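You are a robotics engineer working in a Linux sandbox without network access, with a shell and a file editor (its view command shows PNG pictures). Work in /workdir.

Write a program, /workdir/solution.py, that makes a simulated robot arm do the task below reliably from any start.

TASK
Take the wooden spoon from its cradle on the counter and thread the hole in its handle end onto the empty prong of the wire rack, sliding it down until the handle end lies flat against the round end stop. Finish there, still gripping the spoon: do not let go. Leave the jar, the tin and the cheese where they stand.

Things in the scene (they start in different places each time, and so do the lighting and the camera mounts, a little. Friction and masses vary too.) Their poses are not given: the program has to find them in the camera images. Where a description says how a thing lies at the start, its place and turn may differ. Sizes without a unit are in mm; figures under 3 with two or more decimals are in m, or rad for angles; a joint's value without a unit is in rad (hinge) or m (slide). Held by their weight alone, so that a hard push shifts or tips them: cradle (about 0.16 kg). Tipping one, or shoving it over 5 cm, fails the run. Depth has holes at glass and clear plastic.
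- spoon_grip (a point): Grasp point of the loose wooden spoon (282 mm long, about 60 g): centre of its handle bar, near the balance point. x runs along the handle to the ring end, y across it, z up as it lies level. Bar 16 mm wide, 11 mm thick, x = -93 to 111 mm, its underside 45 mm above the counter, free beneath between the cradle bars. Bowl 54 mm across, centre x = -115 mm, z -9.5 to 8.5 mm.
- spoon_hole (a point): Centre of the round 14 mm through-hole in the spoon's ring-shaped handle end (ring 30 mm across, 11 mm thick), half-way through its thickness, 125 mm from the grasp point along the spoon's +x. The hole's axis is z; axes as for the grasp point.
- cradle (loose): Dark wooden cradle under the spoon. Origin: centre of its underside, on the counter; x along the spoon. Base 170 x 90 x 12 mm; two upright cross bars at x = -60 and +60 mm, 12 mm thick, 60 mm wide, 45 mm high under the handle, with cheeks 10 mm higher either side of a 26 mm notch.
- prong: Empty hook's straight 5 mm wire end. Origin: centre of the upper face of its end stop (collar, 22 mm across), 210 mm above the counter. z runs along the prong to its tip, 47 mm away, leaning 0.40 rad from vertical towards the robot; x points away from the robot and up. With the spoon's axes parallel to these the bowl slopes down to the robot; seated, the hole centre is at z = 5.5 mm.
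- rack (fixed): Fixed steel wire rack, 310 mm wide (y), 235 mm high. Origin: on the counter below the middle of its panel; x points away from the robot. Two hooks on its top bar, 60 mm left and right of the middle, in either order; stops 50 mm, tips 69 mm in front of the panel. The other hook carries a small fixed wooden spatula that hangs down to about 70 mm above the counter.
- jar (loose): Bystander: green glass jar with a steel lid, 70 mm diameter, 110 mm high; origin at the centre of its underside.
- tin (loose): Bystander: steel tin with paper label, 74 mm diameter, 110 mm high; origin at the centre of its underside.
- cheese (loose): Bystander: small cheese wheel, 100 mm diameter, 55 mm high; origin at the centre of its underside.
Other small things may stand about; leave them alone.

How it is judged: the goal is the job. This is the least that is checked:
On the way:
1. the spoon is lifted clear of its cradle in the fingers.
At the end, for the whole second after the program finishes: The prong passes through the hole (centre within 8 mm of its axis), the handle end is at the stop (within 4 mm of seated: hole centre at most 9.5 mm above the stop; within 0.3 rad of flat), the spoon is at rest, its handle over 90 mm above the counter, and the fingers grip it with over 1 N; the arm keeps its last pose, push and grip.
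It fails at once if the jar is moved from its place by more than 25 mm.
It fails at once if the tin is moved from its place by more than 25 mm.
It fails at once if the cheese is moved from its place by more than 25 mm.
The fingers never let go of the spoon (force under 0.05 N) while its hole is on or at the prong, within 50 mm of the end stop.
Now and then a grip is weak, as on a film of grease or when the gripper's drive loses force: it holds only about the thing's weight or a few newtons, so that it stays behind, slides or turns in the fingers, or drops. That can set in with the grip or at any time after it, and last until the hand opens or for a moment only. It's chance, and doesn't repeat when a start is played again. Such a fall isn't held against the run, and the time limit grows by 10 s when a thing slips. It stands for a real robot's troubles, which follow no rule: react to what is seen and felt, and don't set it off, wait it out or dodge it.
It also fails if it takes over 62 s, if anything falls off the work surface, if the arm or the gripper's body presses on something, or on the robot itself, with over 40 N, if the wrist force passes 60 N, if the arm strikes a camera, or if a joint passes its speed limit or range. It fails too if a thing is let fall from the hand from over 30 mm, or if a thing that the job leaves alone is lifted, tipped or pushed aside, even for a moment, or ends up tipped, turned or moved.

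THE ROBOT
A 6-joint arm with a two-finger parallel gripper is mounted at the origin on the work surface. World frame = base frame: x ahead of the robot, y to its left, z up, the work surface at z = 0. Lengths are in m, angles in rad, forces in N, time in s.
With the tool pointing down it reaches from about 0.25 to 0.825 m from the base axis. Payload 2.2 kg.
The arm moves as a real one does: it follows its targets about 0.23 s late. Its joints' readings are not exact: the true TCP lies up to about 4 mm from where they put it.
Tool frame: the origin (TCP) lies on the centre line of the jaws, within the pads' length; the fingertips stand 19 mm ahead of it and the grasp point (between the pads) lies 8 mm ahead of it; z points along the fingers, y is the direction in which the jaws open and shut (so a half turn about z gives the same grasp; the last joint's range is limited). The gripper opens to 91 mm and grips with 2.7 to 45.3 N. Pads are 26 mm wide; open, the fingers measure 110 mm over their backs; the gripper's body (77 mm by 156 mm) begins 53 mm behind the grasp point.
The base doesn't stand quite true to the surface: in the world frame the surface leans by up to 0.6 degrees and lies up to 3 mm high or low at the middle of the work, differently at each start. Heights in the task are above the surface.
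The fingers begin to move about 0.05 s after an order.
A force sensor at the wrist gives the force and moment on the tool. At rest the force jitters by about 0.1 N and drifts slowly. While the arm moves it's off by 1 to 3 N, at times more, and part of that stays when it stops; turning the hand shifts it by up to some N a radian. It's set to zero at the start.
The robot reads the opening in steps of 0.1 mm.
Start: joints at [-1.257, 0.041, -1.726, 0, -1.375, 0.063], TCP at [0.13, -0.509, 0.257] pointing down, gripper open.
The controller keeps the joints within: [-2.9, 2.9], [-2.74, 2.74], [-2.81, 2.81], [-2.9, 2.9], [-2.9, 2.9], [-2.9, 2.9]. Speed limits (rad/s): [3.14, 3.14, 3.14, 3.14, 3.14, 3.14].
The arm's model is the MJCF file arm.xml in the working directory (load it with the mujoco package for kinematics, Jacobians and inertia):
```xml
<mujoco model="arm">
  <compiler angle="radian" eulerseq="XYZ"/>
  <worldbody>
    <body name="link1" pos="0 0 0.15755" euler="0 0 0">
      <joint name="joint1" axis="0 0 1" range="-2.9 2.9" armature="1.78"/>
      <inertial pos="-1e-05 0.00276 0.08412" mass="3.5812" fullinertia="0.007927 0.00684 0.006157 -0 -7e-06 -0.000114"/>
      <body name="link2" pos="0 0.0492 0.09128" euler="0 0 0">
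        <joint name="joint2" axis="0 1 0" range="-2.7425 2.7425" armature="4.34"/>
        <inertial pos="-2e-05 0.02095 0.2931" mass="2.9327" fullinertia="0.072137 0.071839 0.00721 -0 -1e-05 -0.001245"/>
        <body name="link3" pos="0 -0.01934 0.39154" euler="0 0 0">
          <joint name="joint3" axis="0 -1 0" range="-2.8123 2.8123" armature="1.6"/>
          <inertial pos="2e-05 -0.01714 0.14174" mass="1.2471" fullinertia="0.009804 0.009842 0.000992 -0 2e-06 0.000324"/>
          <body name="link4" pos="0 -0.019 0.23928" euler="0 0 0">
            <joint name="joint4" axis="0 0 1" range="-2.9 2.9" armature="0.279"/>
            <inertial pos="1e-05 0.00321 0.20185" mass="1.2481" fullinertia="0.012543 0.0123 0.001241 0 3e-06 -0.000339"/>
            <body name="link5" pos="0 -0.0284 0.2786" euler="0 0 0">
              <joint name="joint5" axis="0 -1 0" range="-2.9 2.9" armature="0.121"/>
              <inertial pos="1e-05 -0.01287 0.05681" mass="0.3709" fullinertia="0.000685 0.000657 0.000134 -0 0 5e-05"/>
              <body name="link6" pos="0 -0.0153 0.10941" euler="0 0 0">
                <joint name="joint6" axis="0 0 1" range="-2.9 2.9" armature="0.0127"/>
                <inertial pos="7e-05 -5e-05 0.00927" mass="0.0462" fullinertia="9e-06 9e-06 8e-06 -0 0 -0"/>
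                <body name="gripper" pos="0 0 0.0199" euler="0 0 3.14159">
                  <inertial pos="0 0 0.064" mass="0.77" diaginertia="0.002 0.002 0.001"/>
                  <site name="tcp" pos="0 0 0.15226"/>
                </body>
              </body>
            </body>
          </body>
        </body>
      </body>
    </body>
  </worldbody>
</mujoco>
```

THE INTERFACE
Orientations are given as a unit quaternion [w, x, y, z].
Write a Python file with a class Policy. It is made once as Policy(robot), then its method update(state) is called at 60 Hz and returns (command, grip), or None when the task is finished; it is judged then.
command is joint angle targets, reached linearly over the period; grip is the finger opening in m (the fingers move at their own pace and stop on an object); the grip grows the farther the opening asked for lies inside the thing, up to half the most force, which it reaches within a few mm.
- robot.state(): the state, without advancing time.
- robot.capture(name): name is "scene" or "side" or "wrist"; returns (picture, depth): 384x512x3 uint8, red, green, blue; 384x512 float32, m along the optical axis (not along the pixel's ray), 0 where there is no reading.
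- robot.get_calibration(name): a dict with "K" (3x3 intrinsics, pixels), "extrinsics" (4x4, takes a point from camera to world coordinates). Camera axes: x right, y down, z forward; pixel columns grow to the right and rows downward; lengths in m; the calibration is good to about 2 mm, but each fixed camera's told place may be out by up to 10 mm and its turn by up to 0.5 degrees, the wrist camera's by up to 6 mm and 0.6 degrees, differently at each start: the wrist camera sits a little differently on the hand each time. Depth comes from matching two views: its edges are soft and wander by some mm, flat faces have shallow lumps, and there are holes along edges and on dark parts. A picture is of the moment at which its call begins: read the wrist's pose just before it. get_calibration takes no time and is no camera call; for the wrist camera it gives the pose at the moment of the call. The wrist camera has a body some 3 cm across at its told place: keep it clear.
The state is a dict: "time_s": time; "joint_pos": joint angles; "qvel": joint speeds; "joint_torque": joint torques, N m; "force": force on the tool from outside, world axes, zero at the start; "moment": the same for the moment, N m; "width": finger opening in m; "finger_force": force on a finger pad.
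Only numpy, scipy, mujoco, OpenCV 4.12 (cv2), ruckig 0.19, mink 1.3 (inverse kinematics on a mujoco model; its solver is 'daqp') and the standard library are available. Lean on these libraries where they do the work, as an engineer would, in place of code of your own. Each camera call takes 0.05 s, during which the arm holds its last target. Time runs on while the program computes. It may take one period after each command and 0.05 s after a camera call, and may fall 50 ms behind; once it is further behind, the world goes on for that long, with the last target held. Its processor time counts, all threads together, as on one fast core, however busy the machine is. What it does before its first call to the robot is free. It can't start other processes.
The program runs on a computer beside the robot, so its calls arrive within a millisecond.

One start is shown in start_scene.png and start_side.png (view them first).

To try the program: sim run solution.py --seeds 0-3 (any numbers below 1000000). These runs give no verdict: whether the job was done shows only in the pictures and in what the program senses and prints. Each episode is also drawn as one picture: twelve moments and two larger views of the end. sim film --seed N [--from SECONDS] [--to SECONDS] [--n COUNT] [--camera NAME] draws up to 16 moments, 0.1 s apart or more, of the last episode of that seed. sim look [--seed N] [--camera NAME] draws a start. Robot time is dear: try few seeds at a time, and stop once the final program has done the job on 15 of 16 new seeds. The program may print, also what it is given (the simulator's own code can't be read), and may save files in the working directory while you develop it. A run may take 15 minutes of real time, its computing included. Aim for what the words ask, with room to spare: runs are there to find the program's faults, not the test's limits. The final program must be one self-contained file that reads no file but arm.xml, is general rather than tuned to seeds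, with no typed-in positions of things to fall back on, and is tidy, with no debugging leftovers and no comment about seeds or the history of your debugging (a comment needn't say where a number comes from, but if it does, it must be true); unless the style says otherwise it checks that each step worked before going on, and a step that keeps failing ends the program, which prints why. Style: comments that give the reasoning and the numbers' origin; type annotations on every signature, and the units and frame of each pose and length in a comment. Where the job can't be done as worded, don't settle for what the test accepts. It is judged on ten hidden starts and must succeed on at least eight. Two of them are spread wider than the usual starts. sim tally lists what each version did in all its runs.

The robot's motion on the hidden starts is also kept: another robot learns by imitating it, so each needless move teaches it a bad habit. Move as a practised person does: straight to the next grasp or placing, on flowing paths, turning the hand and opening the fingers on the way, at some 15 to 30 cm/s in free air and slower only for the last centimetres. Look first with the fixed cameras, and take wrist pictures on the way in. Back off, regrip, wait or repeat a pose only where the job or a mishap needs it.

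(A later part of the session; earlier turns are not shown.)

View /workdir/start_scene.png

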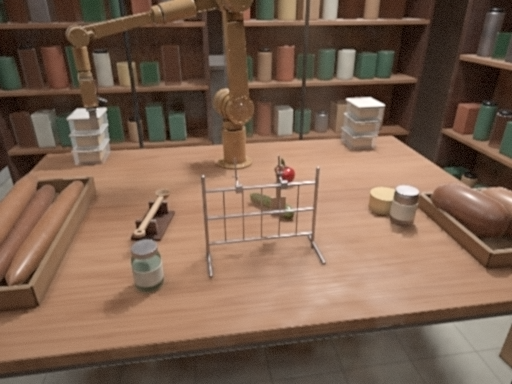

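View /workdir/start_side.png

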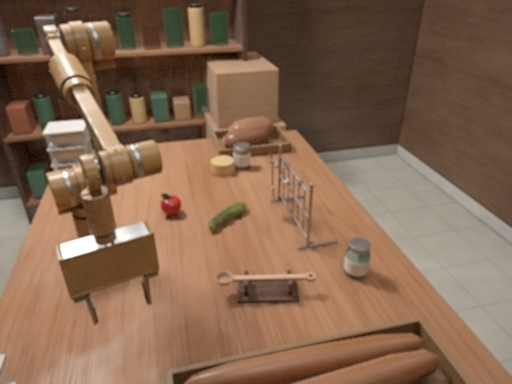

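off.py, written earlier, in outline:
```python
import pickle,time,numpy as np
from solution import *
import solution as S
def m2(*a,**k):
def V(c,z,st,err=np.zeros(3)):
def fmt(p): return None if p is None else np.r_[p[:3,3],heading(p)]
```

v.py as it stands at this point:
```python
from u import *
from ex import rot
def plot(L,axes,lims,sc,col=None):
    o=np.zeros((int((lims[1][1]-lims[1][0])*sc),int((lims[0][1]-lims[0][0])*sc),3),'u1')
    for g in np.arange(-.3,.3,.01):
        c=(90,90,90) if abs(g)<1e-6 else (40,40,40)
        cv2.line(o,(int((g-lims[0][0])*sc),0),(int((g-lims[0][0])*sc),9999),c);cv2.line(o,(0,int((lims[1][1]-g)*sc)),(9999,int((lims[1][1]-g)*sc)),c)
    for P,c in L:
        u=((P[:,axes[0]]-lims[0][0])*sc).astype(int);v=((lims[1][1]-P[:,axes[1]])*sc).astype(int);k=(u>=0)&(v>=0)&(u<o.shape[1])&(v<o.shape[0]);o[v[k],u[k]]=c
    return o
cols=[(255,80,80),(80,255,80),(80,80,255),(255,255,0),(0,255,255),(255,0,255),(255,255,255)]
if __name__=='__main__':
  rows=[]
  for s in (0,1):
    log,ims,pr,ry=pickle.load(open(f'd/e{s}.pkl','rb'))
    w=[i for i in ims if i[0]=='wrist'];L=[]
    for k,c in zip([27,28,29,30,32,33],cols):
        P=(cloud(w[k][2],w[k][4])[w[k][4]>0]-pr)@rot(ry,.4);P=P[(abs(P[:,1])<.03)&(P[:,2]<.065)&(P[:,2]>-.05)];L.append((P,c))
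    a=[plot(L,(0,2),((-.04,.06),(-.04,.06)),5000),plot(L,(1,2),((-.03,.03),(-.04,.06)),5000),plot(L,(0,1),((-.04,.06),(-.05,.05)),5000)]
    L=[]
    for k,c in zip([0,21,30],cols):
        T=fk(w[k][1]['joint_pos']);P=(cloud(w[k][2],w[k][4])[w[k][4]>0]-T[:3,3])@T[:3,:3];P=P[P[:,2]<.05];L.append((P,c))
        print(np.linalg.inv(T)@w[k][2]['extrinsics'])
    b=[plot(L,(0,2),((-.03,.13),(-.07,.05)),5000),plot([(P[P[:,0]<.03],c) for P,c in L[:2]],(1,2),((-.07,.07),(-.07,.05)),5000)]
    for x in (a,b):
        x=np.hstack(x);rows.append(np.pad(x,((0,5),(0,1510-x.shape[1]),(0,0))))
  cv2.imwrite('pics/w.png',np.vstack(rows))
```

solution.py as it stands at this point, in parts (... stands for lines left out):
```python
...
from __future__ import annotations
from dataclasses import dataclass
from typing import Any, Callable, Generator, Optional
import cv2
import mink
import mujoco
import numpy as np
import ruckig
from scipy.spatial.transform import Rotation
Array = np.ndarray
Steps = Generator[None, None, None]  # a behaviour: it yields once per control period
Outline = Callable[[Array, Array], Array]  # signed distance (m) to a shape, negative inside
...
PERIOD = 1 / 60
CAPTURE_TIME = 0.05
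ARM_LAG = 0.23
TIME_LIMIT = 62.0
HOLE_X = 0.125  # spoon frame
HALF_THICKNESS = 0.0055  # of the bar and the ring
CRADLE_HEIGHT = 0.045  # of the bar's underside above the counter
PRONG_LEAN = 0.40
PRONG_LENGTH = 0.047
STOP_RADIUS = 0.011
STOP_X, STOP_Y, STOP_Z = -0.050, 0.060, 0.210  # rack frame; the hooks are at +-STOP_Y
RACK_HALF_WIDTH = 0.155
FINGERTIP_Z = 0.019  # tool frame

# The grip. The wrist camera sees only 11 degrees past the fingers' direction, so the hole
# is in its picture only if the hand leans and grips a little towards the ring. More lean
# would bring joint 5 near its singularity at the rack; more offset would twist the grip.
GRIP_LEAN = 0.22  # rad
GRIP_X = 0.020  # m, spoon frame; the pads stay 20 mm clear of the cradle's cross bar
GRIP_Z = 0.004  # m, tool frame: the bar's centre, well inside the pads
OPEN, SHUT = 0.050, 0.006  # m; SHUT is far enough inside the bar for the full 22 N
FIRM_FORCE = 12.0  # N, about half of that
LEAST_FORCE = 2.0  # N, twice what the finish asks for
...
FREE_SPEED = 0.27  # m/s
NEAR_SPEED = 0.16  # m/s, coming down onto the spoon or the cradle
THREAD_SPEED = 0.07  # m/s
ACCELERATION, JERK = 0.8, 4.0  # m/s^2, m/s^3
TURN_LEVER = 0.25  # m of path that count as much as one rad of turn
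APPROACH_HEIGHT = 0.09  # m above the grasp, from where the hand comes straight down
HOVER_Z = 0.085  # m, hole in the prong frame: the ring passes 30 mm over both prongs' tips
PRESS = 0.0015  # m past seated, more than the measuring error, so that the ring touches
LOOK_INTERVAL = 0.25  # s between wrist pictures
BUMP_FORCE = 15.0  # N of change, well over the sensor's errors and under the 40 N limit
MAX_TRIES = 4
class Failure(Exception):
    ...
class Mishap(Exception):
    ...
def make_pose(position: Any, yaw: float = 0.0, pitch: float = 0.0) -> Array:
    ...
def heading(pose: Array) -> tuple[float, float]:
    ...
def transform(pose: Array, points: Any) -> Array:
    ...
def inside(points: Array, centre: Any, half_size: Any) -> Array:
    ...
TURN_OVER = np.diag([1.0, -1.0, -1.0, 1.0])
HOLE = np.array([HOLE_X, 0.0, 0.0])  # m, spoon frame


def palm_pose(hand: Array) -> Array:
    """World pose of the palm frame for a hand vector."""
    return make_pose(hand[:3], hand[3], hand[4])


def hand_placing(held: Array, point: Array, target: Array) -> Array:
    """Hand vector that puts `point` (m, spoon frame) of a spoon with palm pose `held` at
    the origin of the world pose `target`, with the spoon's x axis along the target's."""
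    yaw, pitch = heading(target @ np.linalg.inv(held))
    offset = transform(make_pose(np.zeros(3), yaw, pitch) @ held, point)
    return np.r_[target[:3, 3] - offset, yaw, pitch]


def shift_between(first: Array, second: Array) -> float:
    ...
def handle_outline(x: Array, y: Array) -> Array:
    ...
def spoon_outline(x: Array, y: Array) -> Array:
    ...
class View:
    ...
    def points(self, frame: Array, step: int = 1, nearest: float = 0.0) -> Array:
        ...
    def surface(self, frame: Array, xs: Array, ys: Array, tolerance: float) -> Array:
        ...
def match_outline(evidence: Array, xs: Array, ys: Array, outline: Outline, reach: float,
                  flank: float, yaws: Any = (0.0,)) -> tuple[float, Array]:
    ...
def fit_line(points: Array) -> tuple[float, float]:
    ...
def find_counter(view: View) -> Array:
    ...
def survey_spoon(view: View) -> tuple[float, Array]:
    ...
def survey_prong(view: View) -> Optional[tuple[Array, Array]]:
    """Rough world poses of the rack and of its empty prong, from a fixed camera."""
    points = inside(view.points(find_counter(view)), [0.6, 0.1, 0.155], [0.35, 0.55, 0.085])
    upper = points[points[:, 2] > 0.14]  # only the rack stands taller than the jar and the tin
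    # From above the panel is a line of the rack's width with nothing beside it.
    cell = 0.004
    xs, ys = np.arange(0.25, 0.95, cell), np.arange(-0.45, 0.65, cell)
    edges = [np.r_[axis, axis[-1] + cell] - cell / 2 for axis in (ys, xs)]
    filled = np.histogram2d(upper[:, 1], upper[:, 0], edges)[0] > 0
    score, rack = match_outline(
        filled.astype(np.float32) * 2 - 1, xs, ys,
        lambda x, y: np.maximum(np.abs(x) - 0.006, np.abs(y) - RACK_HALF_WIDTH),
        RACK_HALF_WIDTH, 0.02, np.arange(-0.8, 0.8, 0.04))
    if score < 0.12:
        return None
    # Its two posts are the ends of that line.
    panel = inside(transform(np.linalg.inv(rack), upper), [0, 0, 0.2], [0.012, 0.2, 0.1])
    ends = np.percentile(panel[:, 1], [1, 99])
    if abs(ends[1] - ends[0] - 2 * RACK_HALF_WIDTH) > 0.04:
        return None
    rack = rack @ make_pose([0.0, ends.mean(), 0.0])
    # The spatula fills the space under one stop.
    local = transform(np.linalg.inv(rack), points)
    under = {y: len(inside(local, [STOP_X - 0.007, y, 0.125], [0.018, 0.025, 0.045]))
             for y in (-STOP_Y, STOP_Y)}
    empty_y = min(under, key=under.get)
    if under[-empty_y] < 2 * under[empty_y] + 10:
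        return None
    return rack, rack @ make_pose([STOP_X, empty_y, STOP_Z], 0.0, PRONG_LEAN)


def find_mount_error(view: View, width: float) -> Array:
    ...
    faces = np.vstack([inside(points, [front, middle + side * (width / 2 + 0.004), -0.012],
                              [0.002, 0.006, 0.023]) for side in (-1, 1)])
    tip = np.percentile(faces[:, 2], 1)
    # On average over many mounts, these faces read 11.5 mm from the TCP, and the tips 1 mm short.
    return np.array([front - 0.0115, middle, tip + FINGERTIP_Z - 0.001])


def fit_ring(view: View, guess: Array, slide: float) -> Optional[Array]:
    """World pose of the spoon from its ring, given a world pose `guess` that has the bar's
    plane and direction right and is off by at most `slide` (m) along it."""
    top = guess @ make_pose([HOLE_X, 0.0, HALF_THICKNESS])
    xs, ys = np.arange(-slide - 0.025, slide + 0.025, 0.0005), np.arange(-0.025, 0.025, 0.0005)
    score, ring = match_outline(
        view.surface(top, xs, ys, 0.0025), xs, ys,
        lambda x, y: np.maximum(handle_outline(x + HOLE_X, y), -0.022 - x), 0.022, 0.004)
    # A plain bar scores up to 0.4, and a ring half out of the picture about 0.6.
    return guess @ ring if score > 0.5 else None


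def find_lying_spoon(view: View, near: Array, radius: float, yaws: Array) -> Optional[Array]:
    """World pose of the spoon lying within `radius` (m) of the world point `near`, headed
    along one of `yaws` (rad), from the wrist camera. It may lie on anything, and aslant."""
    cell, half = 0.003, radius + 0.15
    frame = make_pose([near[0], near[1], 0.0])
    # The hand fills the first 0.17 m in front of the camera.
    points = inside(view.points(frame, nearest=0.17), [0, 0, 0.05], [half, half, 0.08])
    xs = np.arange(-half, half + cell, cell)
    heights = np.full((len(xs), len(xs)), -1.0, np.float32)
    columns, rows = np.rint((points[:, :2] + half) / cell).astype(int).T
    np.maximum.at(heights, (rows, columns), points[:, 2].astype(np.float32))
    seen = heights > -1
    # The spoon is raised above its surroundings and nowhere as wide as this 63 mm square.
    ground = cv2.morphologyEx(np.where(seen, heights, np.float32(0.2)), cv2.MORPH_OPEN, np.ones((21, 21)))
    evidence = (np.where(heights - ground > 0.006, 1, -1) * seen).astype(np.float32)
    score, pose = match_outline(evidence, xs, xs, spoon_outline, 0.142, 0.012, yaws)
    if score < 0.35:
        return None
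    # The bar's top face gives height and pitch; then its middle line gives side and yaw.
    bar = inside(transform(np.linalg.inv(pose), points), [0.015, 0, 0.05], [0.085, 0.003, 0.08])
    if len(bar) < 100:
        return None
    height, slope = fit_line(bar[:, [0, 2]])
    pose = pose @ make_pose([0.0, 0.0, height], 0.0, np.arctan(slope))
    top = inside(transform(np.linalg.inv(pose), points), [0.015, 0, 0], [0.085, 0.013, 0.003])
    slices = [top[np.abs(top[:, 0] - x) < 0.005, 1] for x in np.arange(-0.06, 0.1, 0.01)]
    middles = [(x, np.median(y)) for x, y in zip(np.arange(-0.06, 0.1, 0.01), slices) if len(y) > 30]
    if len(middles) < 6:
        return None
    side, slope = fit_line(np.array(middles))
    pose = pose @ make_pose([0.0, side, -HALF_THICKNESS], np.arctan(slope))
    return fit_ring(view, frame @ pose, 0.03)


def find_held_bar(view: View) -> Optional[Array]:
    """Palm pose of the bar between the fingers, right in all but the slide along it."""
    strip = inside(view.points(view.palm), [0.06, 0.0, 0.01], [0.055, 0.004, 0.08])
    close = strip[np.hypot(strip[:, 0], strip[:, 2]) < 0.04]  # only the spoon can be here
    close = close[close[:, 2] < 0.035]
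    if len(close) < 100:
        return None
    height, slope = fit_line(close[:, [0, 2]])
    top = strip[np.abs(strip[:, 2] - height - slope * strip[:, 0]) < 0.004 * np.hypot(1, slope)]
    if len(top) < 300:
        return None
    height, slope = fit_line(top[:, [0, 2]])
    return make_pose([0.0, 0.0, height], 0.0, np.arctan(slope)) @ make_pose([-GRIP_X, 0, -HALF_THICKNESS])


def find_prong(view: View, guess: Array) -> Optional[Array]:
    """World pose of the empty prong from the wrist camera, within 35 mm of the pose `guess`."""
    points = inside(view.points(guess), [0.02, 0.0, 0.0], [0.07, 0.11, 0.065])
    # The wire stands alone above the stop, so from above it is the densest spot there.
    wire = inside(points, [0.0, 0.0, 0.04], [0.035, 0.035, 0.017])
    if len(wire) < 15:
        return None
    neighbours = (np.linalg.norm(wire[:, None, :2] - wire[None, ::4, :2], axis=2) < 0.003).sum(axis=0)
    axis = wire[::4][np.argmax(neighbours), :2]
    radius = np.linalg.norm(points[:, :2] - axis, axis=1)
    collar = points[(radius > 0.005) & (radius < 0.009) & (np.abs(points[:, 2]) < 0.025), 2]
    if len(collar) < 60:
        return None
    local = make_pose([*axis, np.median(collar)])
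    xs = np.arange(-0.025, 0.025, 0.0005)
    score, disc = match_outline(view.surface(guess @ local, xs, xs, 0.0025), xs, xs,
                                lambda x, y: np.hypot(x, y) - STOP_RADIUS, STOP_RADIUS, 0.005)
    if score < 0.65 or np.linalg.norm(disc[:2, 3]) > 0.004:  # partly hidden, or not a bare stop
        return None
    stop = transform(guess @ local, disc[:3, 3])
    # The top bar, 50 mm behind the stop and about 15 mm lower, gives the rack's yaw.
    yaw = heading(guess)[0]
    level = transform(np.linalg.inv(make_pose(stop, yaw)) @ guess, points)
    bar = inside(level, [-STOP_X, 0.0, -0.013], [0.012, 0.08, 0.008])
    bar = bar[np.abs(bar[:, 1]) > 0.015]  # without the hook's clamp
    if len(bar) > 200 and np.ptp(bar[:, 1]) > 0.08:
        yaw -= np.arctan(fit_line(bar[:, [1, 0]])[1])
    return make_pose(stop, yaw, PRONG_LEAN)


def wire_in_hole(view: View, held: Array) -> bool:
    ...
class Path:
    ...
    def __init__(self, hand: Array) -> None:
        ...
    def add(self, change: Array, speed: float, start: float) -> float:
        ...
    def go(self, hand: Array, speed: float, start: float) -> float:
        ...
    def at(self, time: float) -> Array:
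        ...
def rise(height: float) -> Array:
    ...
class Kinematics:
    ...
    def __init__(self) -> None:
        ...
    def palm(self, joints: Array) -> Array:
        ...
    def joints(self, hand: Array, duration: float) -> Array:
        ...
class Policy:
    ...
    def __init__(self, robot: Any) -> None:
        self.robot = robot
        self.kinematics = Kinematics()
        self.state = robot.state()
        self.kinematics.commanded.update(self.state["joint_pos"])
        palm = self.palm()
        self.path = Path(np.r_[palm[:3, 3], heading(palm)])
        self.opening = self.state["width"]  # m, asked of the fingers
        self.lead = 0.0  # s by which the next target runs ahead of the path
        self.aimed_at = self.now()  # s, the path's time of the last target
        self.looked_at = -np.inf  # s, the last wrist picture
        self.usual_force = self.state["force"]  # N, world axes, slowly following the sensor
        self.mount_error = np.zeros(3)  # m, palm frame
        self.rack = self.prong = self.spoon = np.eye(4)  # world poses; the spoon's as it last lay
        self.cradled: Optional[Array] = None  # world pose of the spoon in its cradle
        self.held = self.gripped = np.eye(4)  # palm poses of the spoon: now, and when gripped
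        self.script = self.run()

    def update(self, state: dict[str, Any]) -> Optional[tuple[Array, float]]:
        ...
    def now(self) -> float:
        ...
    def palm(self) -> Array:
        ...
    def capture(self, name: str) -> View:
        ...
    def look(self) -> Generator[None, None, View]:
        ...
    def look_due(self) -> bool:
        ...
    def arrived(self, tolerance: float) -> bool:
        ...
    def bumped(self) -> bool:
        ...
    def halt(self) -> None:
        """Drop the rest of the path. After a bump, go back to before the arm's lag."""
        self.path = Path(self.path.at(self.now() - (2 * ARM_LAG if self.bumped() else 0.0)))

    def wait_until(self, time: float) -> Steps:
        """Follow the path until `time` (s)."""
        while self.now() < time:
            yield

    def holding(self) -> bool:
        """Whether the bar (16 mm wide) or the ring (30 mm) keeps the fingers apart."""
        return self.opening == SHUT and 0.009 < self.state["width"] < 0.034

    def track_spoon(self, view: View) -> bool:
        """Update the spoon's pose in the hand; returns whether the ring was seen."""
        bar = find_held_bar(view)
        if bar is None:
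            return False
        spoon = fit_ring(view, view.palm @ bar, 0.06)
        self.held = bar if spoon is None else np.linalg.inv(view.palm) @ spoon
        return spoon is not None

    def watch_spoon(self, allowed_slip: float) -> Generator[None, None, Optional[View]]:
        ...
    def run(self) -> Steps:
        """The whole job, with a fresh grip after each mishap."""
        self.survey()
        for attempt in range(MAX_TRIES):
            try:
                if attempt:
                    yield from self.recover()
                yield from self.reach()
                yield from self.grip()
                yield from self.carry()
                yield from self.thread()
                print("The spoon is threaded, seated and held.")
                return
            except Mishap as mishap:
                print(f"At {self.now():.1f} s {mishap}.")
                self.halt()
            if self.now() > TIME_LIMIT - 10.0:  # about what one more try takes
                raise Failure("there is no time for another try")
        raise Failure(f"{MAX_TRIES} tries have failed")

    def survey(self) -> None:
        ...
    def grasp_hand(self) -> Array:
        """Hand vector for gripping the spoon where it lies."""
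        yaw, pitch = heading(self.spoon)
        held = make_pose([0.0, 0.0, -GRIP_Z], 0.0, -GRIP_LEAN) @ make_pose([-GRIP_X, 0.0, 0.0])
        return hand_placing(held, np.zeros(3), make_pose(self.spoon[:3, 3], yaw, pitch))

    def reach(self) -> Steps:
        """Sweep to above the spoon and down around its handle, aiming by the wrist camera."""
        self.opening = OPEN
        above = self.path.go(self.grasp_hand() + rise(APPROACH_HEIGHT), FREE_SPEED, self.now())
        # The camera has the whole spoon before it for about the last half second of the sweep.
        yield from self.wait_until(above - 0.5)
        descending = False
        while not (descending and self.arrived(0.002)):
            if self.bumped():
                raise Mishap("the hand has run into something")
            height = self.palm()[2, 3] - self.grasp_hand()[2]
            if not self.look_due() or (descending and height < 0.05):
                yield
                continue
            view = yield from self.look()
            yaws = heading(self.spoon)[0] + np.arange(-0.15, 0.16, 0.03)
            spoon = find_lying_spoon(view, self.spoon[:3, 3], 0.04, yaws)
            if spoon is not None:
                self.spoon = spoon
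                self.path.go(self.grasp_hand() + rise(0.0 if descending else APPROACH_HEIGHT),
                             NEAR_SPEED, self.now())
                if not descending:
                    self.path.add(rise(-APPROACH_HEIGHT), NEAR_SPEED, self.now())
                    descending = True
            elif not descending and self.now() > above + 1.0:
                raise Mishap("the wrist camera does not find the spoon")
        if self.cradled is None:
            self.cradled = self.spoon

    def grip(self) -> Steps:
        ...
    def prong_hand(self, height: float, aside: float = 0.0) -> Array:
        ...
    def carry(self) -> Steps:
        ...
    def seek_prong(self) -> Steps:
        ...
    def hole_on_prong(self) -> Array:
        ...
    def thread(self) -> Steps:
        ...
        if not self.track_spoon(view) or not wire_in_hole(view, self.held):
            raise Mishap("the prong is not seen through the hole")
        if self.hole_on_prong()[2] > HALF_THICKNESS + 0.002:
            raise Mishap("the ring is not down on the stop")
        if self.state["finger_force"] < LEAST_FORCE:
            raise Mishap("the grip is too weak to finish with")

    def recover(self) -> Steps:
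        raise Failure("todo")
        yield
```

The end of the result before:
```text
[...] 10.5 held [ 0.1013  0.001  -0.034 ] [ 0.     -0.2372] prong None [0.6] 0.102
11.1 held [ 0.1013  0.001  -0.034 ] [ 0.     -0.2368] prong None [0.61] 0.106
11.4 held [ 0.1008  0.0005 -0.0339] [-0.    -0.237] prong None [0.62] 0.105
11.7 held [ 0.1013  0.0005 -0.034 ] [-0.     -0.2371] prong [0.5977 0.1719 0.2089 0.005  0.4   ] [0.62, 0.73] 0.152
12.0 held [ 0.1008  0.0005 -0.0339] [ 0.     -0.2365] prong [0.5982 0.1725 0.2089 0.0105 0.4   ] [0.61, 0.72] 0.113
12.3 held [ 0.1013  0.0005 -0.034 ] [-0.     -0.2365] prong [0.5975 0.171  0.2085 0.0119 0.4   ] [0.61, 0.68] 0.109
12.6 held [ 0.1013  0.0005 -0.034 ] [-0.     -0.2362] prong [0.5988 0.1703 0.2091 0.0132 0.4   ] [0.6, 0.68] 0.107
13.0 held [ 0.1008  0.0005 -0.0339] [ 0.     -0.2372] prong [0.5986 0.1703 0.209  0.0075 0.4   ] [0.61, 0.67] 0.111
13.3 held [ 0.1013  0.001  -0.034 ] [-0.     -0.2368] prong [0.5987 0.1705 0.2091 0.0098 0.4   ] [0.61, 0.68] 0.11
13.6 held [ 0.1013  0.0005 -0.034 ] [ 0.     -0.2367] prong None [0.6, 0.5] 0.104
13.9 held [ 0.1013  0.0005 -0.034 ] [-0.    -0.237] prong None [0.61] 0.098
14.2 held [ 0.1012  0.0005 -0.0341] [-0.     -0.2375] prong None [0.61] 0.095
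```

```bash
cd /workdir; cat > ev.py <<'E'
from off import *
import cv2
evs=[]
def m3(*a,**k):
    r=mo(*a,**k);e=cv2.cvtColor(((a[0]+1)*127).astype('u1'),cv2.COLOR_GRAY2BGR);f=max(1,400//max(e.shape));e=cv2.resize(e,None,fx=f,fy=f,interpolation=0)
    cv2.circle(e,(int(((r[1][0,3]-a[1][0])/(a[1][1]-a[1][0])+.5)*f),int(((r[1][1,3]-a[2][0])/(a[1][1]-a[1][0])+.5)*f)),3,(0,0,255),-1)
    cv2.putText(e,'%.2f'%r[0],(5,20),0,.7,(0,255,0),2)
    evs.append(np.pad(e,((0,410-e.shape[0]),(0,410-e.shape[1]),(0,0)),constant_values=60));return r
s=1
log,ims,pr,ry=pickle.load(open(f'd/e{s}.pkl','rb'))
rack,prong=survey_prong(V(ims[0][2],ims[0][4],ims[0][1]));spoon=survey_spoon(V(ims[1][2],ims[1][4],ims[1][1]))[1]
err=find_mount_error(V(ims[2][2],ims[2][4],ims[2][1]),ims[2][1]['width'])
S.match_outline=m3
for n,st,c,im,z in ims[3:-2]:
    v=V(c,z,st,err);t=round(st['time_s'],1)
    if t in(2.1,2.5,3.8,4.5,4.6):find_lying_spoon(v,spoon[:3,3],.04,heading(spoon)[0]+np.arange(-.15,.16,.03))
    if t in (7.0,13.0):fit_ring(v,v.palm@find_held_bar(v),.06)
    if t>11.6:find_prong(v,prong)
while len(evs)%5:evs.append(evs[0]*0)
cv2.imwrite('pics/w.png',np.vstack([np.hstack(evs[i:i+5]) for i in range(0,len(evs),5)]))
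E
python ev.py
```

View /workdir/pics/w.png

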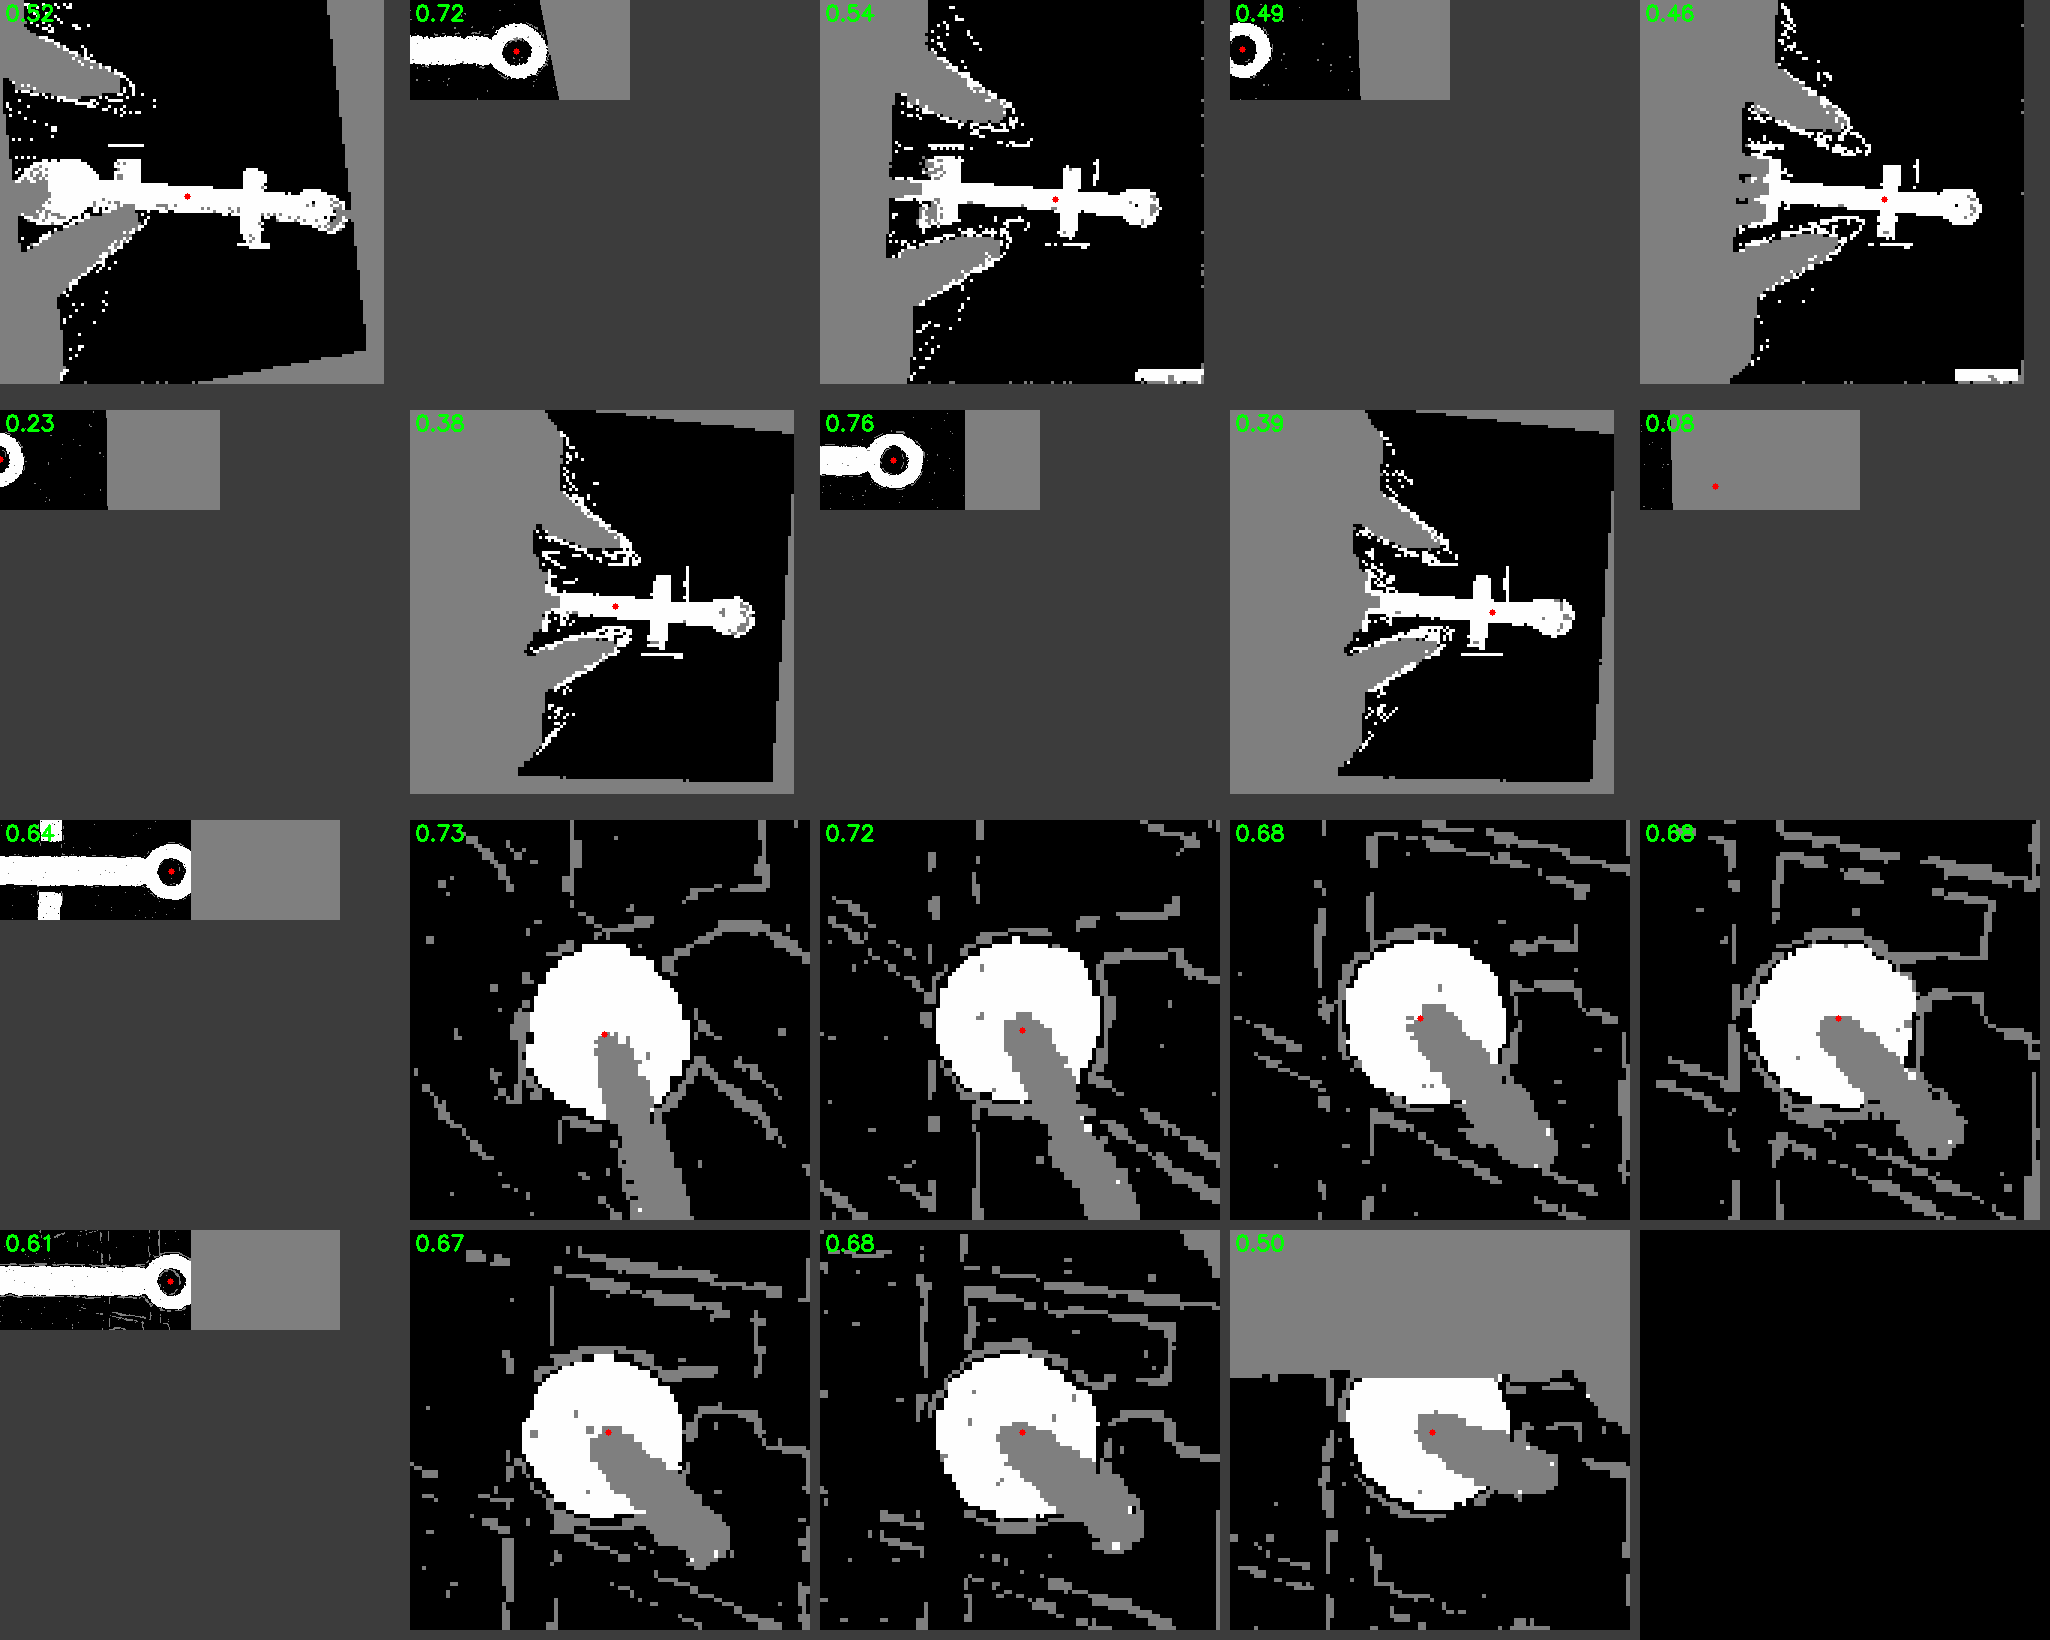

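```bash
cd /workdir; cat > ed.py <<'E'
import re
s=open('solution.py').read()
def rep(a,b):
    global s
    assert s.count(a)==1,(s.count(a),a); s=s.replace(a,b)
def between(a,b,new):
    global s
    i=s.index(a);j=s.index(b,i) if b else len(s); s=s[:i]+new+s[j:]
def save(): open('solution.py','w').write(s)
E
python - <<'E'
from ed import *
between("    # From above the panel is a line","    # The spatula fills",'''    if len(upper) < 50:
        return None
    # From above, the panel is the 10 mm wide line with the most points on it.
    lines = []
    for yaw in np.arange(-0.8, 0.8, 0.01):
        across = np.sort(upper[:, :2] @ [np.cos(yaw), np.sin(yaw)])
        counts = np.searchsorted(across, across + 0.010) - np.arange(len(across))
        lines.append((counts.max(), yaw, across[counts.argmax()] + 0.005))
    _, yaw, distance = max(lines)
    rack = make_pose(np.zeros(3), yaw) @ make_pose([distance, 0.0, 0.0])
    # Its posts are the ends of the fullest stretch of that line that a rack could span.
    local = transform(np.linalg.inv(rack), upper)
    along = np.sort(local[np.abs(local[:, 0]) < 0.008, 1])
    stops = np.searchsorted(along, along + 2 * RACK_HALF_WIDTH + 0.02)
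    first = np.argmax(stops - np.arange(len(along)))
    ends = np.percentile(along[first:stops[first]], [1, 99])
    if ends[1] - ends[0] < 2 * RACK_HALF_WIDTH - 0.04:
        return None
    rack = rack @ make_pose([0.0, ends.mean(), 0.0])
''')
rep("guess: Array, slide: float) -> Optional","guess: Array) -> Optional")
rep('''is off by at most `slide` (m) along it."""''','''may be off by up to 90 mm along it."""''')
rep("np.arange(-slide - 0.025, slide + 0.025, 0.0005)","np.arange(-0.11, 0.11, 0.0005)")
rep('''    # A plain bar scores up to 0.4, and a ring half out of the picture about 0.6.
    return guess @ ring if score > 0.5 else None''','''    # A plain bar scores about 0.3, and a ring cut by the picture's edge about 0.6.
    return guess @ ring if score > 0.42 else None''')
rep("frame @ pose, 0.03)","frame @ pose)")
rep("view.palm @ bar, 0.06)","view.palm @ bar)")
rep('''    score, disc = match_outline(view.surface(guess @ local, xs, xs, 0.0025), xs, xs,
                                lambda x, y: np.hypot(x, y) - STOP_RADIUS, STOP_RADIUS, 0.005)
    if score < 0.65 or''','''    # Soft edges take about 1 mm off the disc's radius; blurring makes the best fit a clear peak.
    evidence = cv2.GaussianBlur(view.surface(guess @ local, xs, xs, 0.0025), None, 2.0)
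    score, disc = match_outline(evidence, xs, xs, lambda x, y: np.hypot(x, y) - STOP_RADIUS + 0.001,
                                STOP_RADIUS, 0.005)
    if score < 0.55 or''')
between("    # The bar's top face gives","def find_held_bar",'''    # With the bowl hidden this may be off along the bar, so take the bar's points from
    # behind the middle: its top face gives height and pitch, its centre line side and yaw.
    bar = inside(transform(np.linalg.inv(pose), points), [-0.01, 0, 0.05], [0.07, 0.003, 0.08])
    if len(bar) < 100:
        return None
    height, slope = fit_line(bar[:, [0, 2]])
    pose = pose @ make_pose([0.0, 0.0, height], 0.0, np.arctan(slope))
    top = inside(transform(np.linalg.inv(pose), points), [0.01, 0, 0], [0.09, 0.013, 0.003])
    slices = {x: top[np.abs(top[:, 0] - x) < 0.005, 1] for x in np.arange(-0.075, 0.1, 0.01)}
    middles = [(x, np.median(y)) for x, y in slices.items() if len(y) > 30]
    if len(middles) < 6:
        return None
    side, slope = fit_line(np.array(middles))
    return fit_ring(view, frame @ pose @ make_pose([0.0, side, -HALF_THICKNESS], np.arctan(slope)))


def choose_grip(view: View, spoon: Array) -> Array:
    """Palm pose in which to hold the spoon with world pose `spoon`. In the cradle that is the
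    usual grip; a fallen spoon is taken less deep, where the fingertips have most room."""
    points = view.points(spoon, nearest=0.17)
    points[:, 1] = np.abs(points[:, 1])
    # How far the leaning fingertips' lower corner usually reaches below the bar's centre.
    usual = (FINGERTIP_Z - GRIP_Z) * np.cos(GRIP_LEAN) + PAD_HALF_WIDTH * np.sin(GRIP_LEAN)
    options = []
    for x in (GRIP_X, GRIP_X + 0.015, GRIP_X + 0.03, GRIP_X - 0.01):
        under = inside(points, [x, 0.025, -0.03], [PAD_HALF_WIDTH + 0.004, 0.011, 0.06])
        room = -np.percentile(under[:, 2], 85) - 0.0015 if len(under) > 50 else usual
        # 1 mm more depth is worth 10 mm of straying from the usual place.
        options.append((min(room, usual) - 0.1 * abs(x - GRIP_X), x, min(room, usual)))
    _, x, depth = max(options)
    return grip_pose(x, GRIP_Z + usual - max(depth, 0.0))


''')
rep('''def hand_placing(''','''def grip_pose(x: float, z: float) -> Array:
    """Palm pose of a spoon gripped at its `x` (m), with the bar's centre at the tool's `z` (m)."""
    return make_pose([0.0, 0.0, -z], 0.0, -GRIP_LEAN) @ make_pose([-x, 0.0, 0.0])


def hand_placing(''')
rep("FINGERTIP_Z = 0.019  # tool frame\n","FINGERTIP_Z = 0.019  # tool frame\nPAD_HALF_WIDTH = 0.013\nWIDE_OPEN = 0.090\n")
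rep('''        self.cradled: Optional[Array] = None  # world pose of the spoon in its cradle
        self.held = self.gripped = np.eye(4)  # palm poses of the spoon: now, and when gripped
''','''        # Palm poses of the spoon: as planned, as gripped, and as last seen.
        self.planned = self.gripped = self.held = grip_pose(GRIP_X, GRIP_Z)
''')
rep('''        yaw, pitch = heading(self.spoon)
        held = make_pose([0.0, 0.0, -GRIP_Z], 0.0, -GRIP_LEAN) @ make_pose([-GRIP_X, 0.0, 0.0])
        return hand_placing(held, np.zeros(3), make_pose(self.spoon[:3, 3], yaw, pitch))
''','''        return hand_placing(self.planned, np.zeros(3), self.spoon)
''')
rep('''                self.spoon = spoon
                self.path.go(self.grasp''','''                self.spoon, self.planned = spoon, choose_grip(view, spoon)
                self.path.go(self.grasp''')
rep('''        if self.cradled is None:
            self.cradled = self.spoon
''','')
rep('''                if attempt:
                    yield from self.recover()
                yield from self.reach()
''','''                yield from self.recover() if attempt else self.reach()
''')
rep('''        """Drop the rest of the path. After a bump, go back to before the arm's lag."""
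        self.path = Path(self.path.at(self.now() - (2 * ARM_LAG if self.bumped() else 0.0)))''','''        """Drop the rest of the path, and aim where the lagging arm can come to rest, or after
        a bump where it was just before."""
        self.path = Path(self.path.at(self.now() - ARM_LAG * (2.0 if self.bumped() else 0.5)))''')
rep('''    def holding(self)''','''    def settle(self, tolerance: float) -> Steps:
        """Follow the path until the TCP is within `tolerance` (m) of its end."""
        while not self.arrived(tolerance):
            yield

    def holding(self)''')
between("    def recover(self)",None,'''    # ---- after a mishap

    def recover(self) -> Steps:
        """Bring the open fingers around the handle again. A grip that has slipped may stay
        weak until the hand opens, so a spoon that is still held is first laid down."""
        if self.holding():
            yield from self.leave_prong()
            yield from self.lay_down()
        was_holding = self.holding()
        self.opening = OPEN
        if was_holding:
            yield from self.wait_until(self.now() + 0.4)  # the fingers open, the spoon settles
            view = yield from self.look()
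            if self.track_spoon(view):  # it lies between the fingers
                self.spoon = view.palm @ self.held
                self.path.go(self.grasp_hand(), THREAD_SPEED, self.now())
                yield from self.settle(0.002)
                return
        yield from self.search()
        yield from self.reach()

    def steer_spoon(self, aim: Callable[[], Array], speed: float, start: float) -> Steps:
        """From `start` (s), go at `speed` (m/s) to the hand vector that `aim` gives, aiming anew
        as the spoon moves in the fingers, for as long as it stays there."""
        self.path.go(aim(), speed, start)
        give_up_aiming = self.path.end + 1.0
        while self.holding() and not self.arrived(0.003):
            if self.bumped():
                raise Failure("the hand has run into something while putting the spoon back")
            if not self.look_due() or self.now() > give_up_aiming:
                yield
                continue
            self.track_spoon((yield from self.look()))
            if np.linalg.norm((aim() - self.path.goal)[:3]) > 0.003:
                self.path.go(aim(), speed, self.now())
        if not self.holding():
            self.halt()

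    def leave_prong(self) -> Steps:
        """If the ring is at the prong, draw it up along the prong's axis."""
        hole = self.hole_on_prong()
        if np.hypot(hole[0], hole[1]) < 0.03 and hole[2] < HOVER_Z - 0.01:
            yield from self.steer_spoon(lambda: self.prong_hand(HOVER_Z), THREAD_SPEED, self.now())

    def lay_down(self) -> Steps:
        """Put the spoon back where it was taken from."""
        grasp = self.grasp_hand()
        away = self.path.goal[:3] - grasp[:3]
        if np.hypot(away[0], away[1]) < 0.02 and away[2] < 0.08:
            # It has hardly left its rest, which will turn it back as the hand comes down.
            yield from self.steer_spoon(lambda: grasp, NEAR_SPEED, self.now())
            return

        def above_rest(height: float) -> Array:
            """Hand vector that holds the spoon level and `height` (m) above its rest."""
            # Leaning further back than 0.45 rad would bring the camera down among the things.
            yaw, pitch = heading(self.spoon)
            pitch = max(pitch, heading(self.held)[1] - 0.45)
            pinch = np.linalg.inv(self.held)[:3, 3] * [1.0, 0.0, 0.0]  # m, spoon frame
            place = transform(self.spoon, pinch) + [0.0, 0.0, height]
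            return hand_placing(self.held, pinch, make_pose(place, yaw, pitch))

        # Level, the whole spoon has to be as high as its ring was, to clear the rack.
        highest = max(self.path.goal[2], transform(palm_pose(self.path.goal) @ self.held, HOLE)[2])
        over = above_rest(highest - self.spoon[2, 3])
        self.path.add((over - self.path.goal) * [0, 0, 1, 0, 1], FREE_SPEED, self.now())
        back = self.path.go(over, FREE_SPEED, self.now() + 0.2)
        yield from self.steer_spoon(lambda: above_rest(0.002), NEAR_SPEED, back - 0.4)

    def search(self) -> Steps:
        """Find the spoon from above: under the hand, else towards where it last lay."""
        self.opening = WIDE_OPEN  # so that the fingers hide less
        hand, yaw = self.path.goal, heading(self.spoon)[0]
        # The fingertips pass 30 mm over the prongs, and the camera takes in 0.35 by 0.5 m.
        height = STOP_Z + PRONG_LENGTH + FINGERTIP_Z + 0.03
        risen = self.path.add(rise(max(0.0, height - hand[2])), FREE_SPEED, self.now())
        for share, ahead in ((0.0, -0.05), (1.0, -0.05), (0.0, -0.17), (0.5, 0.05)):
            place = hand[:2] + share * (self.spoon[:2, 3] - hand[:2])
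            place = place + ahead * np.array([np.cos(hand[3]), np.sin(hand[3])])
            self.path.go(np.r_[place, height, hand[3], GRIP_LEAN], FREE_SPEED, max(self.now(), risen - 0.5))
            yield from self.settle(0.01)
            view = yield from self.look()
            spoon = find_lying_spoon(view, view.camera[:3, 3], 0.15, yaw + np.arange(-np.pi, np.pi, 0.07))
            if spoon is not None:
                self.spoon, self.planned = spoon, choose_grip(view, spoon)
                return
        raise Failure("the spoon is not to be found")
''')
save()
E
sed -i 's/,b,.06)/,b)/; s/palm@b,.06/palm@b/' off.py; OMP_NUM_THREADS=1 python off.py | grep -v "prong None .0.6[0-9]*. "
cat > dev.py <<'E'
import pickle,time,os,sys,numpy as np
sys.path.insert(0,'/workdir')
import solution as S
np.set_printoptions(precision=4,suppress=True,linewidth=170)
class Rec:
    def __init__(s,r): s.r=r;s.ims=[]
    def state(s): return s.r.state()
    def get_calibration(s,n): return s.r.get_calibration(n)
    def capture(s,n):
        st=s.r.state();c=s.r.get_calibration(n);im,z=s.r.capture(n);s.ims.append((n,st,c,im,z));return im,z
class Policy(S.Policy):
    def __init__(s,r):
        s.log=[];s.tr=[];super().__init__(Rec(r))
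    def track_spoon(s,v):
        ok=super().track_spoon(v);s.tr.append((s.now(),ok,S.transform(s.held,S.HOLE),S.heading(s.held)[1],s.hole_on_prong(),s.prong[:3,3].copy(),s.state['finger_force']));return ok
    def hook(s,st,out): return out
    def update(s,st):
        try: out=super().update(st)
        except Exception:
            import traceback;print(traceback.format_exc());out=None
        if out is None:
            name='d/r%d.pkl'%(abs(s.robot.ims[0][2]['extrinsics'][0,3])*1e7%1e6)
            print(name,'t',round(s.now(),1),'hole',s.hole_on_prong()*1000,'ff',round(st['finger_force'],1),'min ff',round(min([t[6] for t in s.tr]+[99]),1),'slip',round(S.shift_between(s.held,s.gripped)*1000,1),'q',st['joint_pos'].round(2))
            pickle.dump((s.log,s.robot.ims,s.tr,s.mount_error),open(name,'wb'));return None
        s.log.append((st,out[0],out[1]));return s.hook(st,out)
E
sim run dev.py --seeds 0-3
```

```text
0 scene [ 0.5804  0.1232  0.21   -0.18    0.4   ] [ 0.445  -0.305   0.0505 -0.2416 -0.    ] [0.62] 0.06 0.31
0 side None [ 0.45   -0.3     0.0505 -0.2416 -0.    ] [0.8] 0.03 0.25
1 scene [0.6049 0.1733 0.21   0.03   0.4   ] [ 0.485  -0.22    0.0505  0.0584  0.    ] [0.61] 0.03 0.25
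1 side [0.6041 0.1763 0.21   0.02   0.4   ] [ 0.49   -0.22    0.0505  0.0584  0.    ] [0.75] 0.03 0.25
2 scene [ 0.6323  0.1082  0.21   -0.13    0.4   ] [ 0.48   -0.18    0.0505 -0.2416 -0.    ] [0.56] 0.03 0.25
2 side [ 0.6482  0.1165  0.21   -0.13    0.4   ] [ 0.505  -0.18    0.0505 -0.3416 -0.    ] [0.8] 0.03 0.25
3 scene [0.643  0.0976 0.21   0.01   0.4   ] [ 0.51   -0.23    0.0505 -0.0416 -0.    ] [0.6] 0.04 0.26
3 side None [ 0.525  -0.225   0.0505 -0.0416 -0.    ] [0.77] 0.03 0.26
4 scene [0.6353 0.1211 0.21   0.     0.4   ] [ 0.46   -0.335   0.0505 -0.7416 -0.    ] [0.61] 0.04 0.29
4 side None [ 0.47   -0.33    0.0505 -0.8416 -0.    ] [0.8] 0.05 0.26
5 scene [ 0.6187  0.1618  0.21   -0.09    0.4   ] [ 0.445  -0.31    0.0505 -0.2416 -0.    ] [0.63] 0.03 0.25
5 side [ 0.6105  0.1834  0.21   -0.09    0.4   ] [ 0.445  -0.305   0.0505 -0.2416 -0.    ] [0.77] 0.03 0.26
6 scene [0.5548 0.0214 0.21   0.14   0.4   ] [ 0.495  -0.22    0.0505 -0.1416 -0.    ] [0.58] 0.03 0.26
6 side [0.5599 0.0493 0.21   0.12   0.4   ] [ 0.435  -0.2     0.0505 -0.1416 -0.    ] [0.75] 0.03 0.26
7 scene [ 0.5763  0.1664  0.21   -0.09    0.4   ] [ 0.425  -0.11    0.0505 -0.1416 -0.    ] [0.63] 0.03 0.25
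7 side [ 0.564   0.1666  0.21   -0.06    0.4   ] [ 0.425  -0.11    0.0505 -0.1416 -0.    ] [0.73] 0.03 0.25
8 scene [ 0.6663  0.2002  0.21   -0.1     0.4   ] [ 0.54   -0.115   0.0505  0.1584  0.    ] [0.58] 0.03 0.26
8 side [ 0.6605  0.2043  0.21   -0.09    0.4   ] [ 0.535  -0.12    0.0505  0.0584  0.    ] [0.75] 0.03 0.26
9 scene [ 0.5438  0.0581  0.21   -0.17    0.4   ] [ 0.405  -0.34    0.0505  0.0584  0.    ] [0.58] 0.03 0.26
9 side [ 0.5384  0.0758  0.21   -0.16    0.4   ] [ 0.41   -0.33    0.0505 -0.0416 -0.    ] [0.72] 0.03 0.26
10 scene [ 0.6197  0.1318  0.21   -0.05    0.4   ] [ 0.54   -0.195   0.0505  0.0584  0.    ] [0.61] 0.04 0.27
10 side [ 0.6125  0.1417  0.21   -0.04    0.4   ] [ 0.545  -0.195   0.0505  0.0584  0.    ] [0.74] 0.03 0.26
11 scene [0.6354 0.0397 0.21   0.02   0.4   ] [ 0.345  -0.335   0.0505 -0.8416 -0.    ] [0.64] 0.03 0.26
11 side None [ 0.35   -0.32    0.0505 -0.8416 -0.    ] [0.78] 0.04 0.26
[-0.0024 -0.0031  0.0019] [ 0.45   -0.3     0.0505 -0.2416 -0.    ] [ 0.5804  0.1232  0.21   -0.18    0.4   ]
0.7 lying None [0.21] 0.059
1.1 lying None [0.26] 0.059
1.5 lying None [0.29] 0.062
1.9 lying [ 0.4542 -0.3046  0.0542 -0.2435 -0.0032] [0.41, 0.57] 0.102
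2.2 lying [ 0.4538 -0.3048  0.0541 -0.2385 -0.0046] [0.52, 0.76] 0.105
2.6 lying [ 0.4534 -0.3046  0.0539 -0.2369 -0.0072] [0.54, 0.74] 0.104
3.0 lying [ 0.4535 -0.3045  0.0538 -0.2404 -0.0069] [0.55, 0.71] 0.103
3.5 lying [ 0.4534 -0.3045  0.0539 -0.2389 -0.0076] [0.54, 0.72] 0.103
3.9 lying [ 0.454  -0.3046  0.0539 -0.2454 -0.0078] [0.48, 0.74] 0.108
4.2 lying [ 0.4545 -0.3047  0.0539 -0.2446 -0.0093] [0.42, 0.77] 0.117
4.6 lying [ 0.4545 -0.3055  0.0538 -0.2384 -0.0066] [0.41, 0.76] 0.117
4.7 lying [ 0.4545 -0.3055  0.0539 -0.2394 -0.0074] [0.42, 0.77] 0.116
5.1 lying [ 0.454  -0.3053  0.0538 -0.2389 -0.0076] [0.41, 0.76] 0.117
5.5 lying [ 0.4544 -0.3056  0.0538 -0.2398 -0.0077] [0.4, 0.78] 0.128
5.9 lying None [0.19] 0.065
6.3 lying None [0.18] 0.064
6.7 lying None [0.17] 0.065
11.8 held [ 0.1024  0.001  -0.0327] [ 0.   -0.23] prong [ 0.5772  0.1195  0.214  -0.2018  0.4   ] [0.6, 0.69] 0.11
12.1 held [ 0.1024  0.001  -0.0327] [-0.     -0.2301] prong [ 0.5774  0.1189  0.214  -0.2054  0.4   ] [0.6, 0.65] 0.112
12.4 held [ 0.1029  0.001  -0.0328] [ 0.     -0.2306] prong [ 0.578   0.1195  0.2139 -0.2038  0.4   ] [0.59, 0.69] 0.131
12.7 held [ 0.1024  0.001  -0.0327] [-0.     -0.2306] prong [ 0.5781  0.1195  0.214  -0.2011  0.4   ] [0.6, 0.67] 0.115
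13.1 held [ 0.1024  0.001  -0.0327] [-0.     -0.2307] prong [ 0.5779  0.1192  0.2139 -0.1974  0.4   ] [0.6, 0.66] 0.114
13.4 held [ 0.1029  0.001  -0.0328] [-0.     -0.2304] prong [ 0.5778  0.1192  0.2138 -0.2016  0.4   ] [0.59, 0.66] 0.111
13.7 held [ 0.1024  0.001  -0.0327] [-0.     -0.2301] prong [ 0.5778  0.1197  0.2138 -0.2038  0.4   ] [0.58, 0.57] 0.13
[-0.0014  0.0029  0.0023] [ 0.49   -0.22    0.0505  0.0584  0.    ] [0.6049 0.1733 0.21   0.03   0.4   ]
0.6 lying None [0.06] 0.058
1.0 lying None [0.07] 0.058
1.4 lying None [0.24] 0.06
1.8 lying None [0.38, 0.22] 0.1
2.1 lying [ 0.4841 -0.2165  0.0529  0.0753 -0.0136] [0.52, 0.72] 0.105
2.5 lying [ 0.4847 -0.2169  0.053   0.0783 -0.0148] [0.54, 0.72] 0.105
2.9 lying [ 0.4847 -0.2175  0.053   0.079  -0.014 ] [0.53, 0.71] 0.104
3.4 lying [ 0.4853 -0.218   0.053   0.0833 -0.0143] [0.54, 0.73] 0.101
3.8 lying [ 0.4852 -0.2176  0.0529  0.0805 -0.0152] [0.46, 0.74] 0.111
4.1 lying [ 0.4856 -0.2173  0.0528  0.0779 -0.0152] [0.4, 0.76] 0.119
4.5 lying [ 0.4855 -0.2168  0.0528  0.0757 -0.015 ] [0.38, 0.76] 0.117
4.6 lying [ 0.4855 -0.2186  0.0529  0.0871 -0.0182] [0.39, 0.76] 0.121
5.0 lying [ 0.4856 -0.2174  0.0528  0.0805 -0.0155] [0.38, 0.77] 0.119
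5.4 lying [ 0.486  -0.2174  0.0527  0.0777 -0.0152] [0.38, 0.77] 0.118
5.8 lying None [0.18] 0.065
6.2 lying None [0.18] 0.067
6.6 lying None [0.16] 0.069
11.7 held [ 0.1013  0.0005 -0.034 ] [-0.     -0.2371] prong [0.5978 0.1716 0.209  0.0051 0.4   ] [0.62, 0.69] 0.111
12.0 held [ 0.1008  0.0005 -0.0339] [ 0.     -0.2365] prong [0.5977 0.1712 0.2087 0.0104 0.4   ] [0.61, 0.67] 0.12
12.3 held [ 0.1013  0.0005 -0.034 ] [-0.     -0.2365] prong [0.5981 0.1711 0.2087 0.0119 0.4   ] [0.61, 0.65] 0.109
12.6 held [ 0.1013  0.0005 -0.034 ] [-0.     -0.2362] prong [0.5982 0.1707 0.2089 0.0135 0.4   ] [0.6, 0.64] 0.117
13.0 held [ 0.1008  0.0005 -0.0339] [ 0.     -0.2372] prong [0.5979 0.1706 0.2088 0.0073 0.4   ] [0.61, 0.67] 0.109
13.3 held [ 0.1013  0.001  -0.034 ] [-0.     -0.2368] prong [0.5976 0.1709 0.2087 0.0085 0.4   ] [0.61, 0.66] 0.118
seed 0: ran (10.52 s, 0.38 s of it while the program computed)
  peaks (forces smoothed over 0.04 s; joint_speed as a share of its limit): {'wrist_N': 2.8, 'joint_speed': 0.44}
  printed:
    The spoon is threaded, seated and held.
    d/r577348.pkl t 9.2 hole [0.0972 0.0247 5.0451] ff 22.6 min ff 22.6 slip 6.6 q [ 0.53 -0.26 -2.27 -0.51 -0.79  1.04]
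seed 1: ran (10.99 s, 0.36 s of it while the program computed)
  peaks (forces smoothed over 0.04 s; joint_speed as a share of its limit): {'wrist_N': 2.84, 'joint_speed': 0.44}
  printed:
    The spoon is threaded, seated and held.
    d/r486716.pkl t 9.7 hole [0.3737 0.0739 5.163 ] ff 22.6 min ff 22.6 slip 1.5 q [ 0.54 -0.25 -2.31 -0.55 -0.59  0.91]
seed 2: ran (10.77 s, 0.38 s of it while the program computed)
  peaks (forces smoothed over 0.04 s; joint_speed as a share of its limit): {'wrist_N': 2.87, 'joint_speed': 0.3}
  printed:
    The spoon is threaded, seated and held.
    d/r277658.pkl t 9.4 hole [ 0.3765 -0.0171  5.8887] ff 22.7 min ff 22.6 slip 2.2 q [ 0.42 -0.18 -2.26 -0.59 -0.61  1.  ]
seed 3: ran (9.67 s, 0.4 s of it while the program computed)
  peaks (forces smoothed over 0.04 s; joint_speed as a share of its limit): {'wrist_N': 2.23, 'joint_speed': 0.39}
  printed:
    The spoon is threaded, seated and held.
    d/r409570.pkl t 8.3 hole [0.3432 0.0941 4.9789] ff 22.6 min ff 22.6 slip 0.6 q [ 0.33 -0.22 -2.27 -0.39 -0.52  0.62]
seed 0 drawn, picture: /workdir/pics/film_22_0.png
seed 1 drawn, picture: /workdir/pics/film_22_1.png
seed 2 drawn, picture: /workdir/pics/film_22_2.png
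seed 3 drawn, picture: /workdir/pics/film_22_3.png
4 run
```

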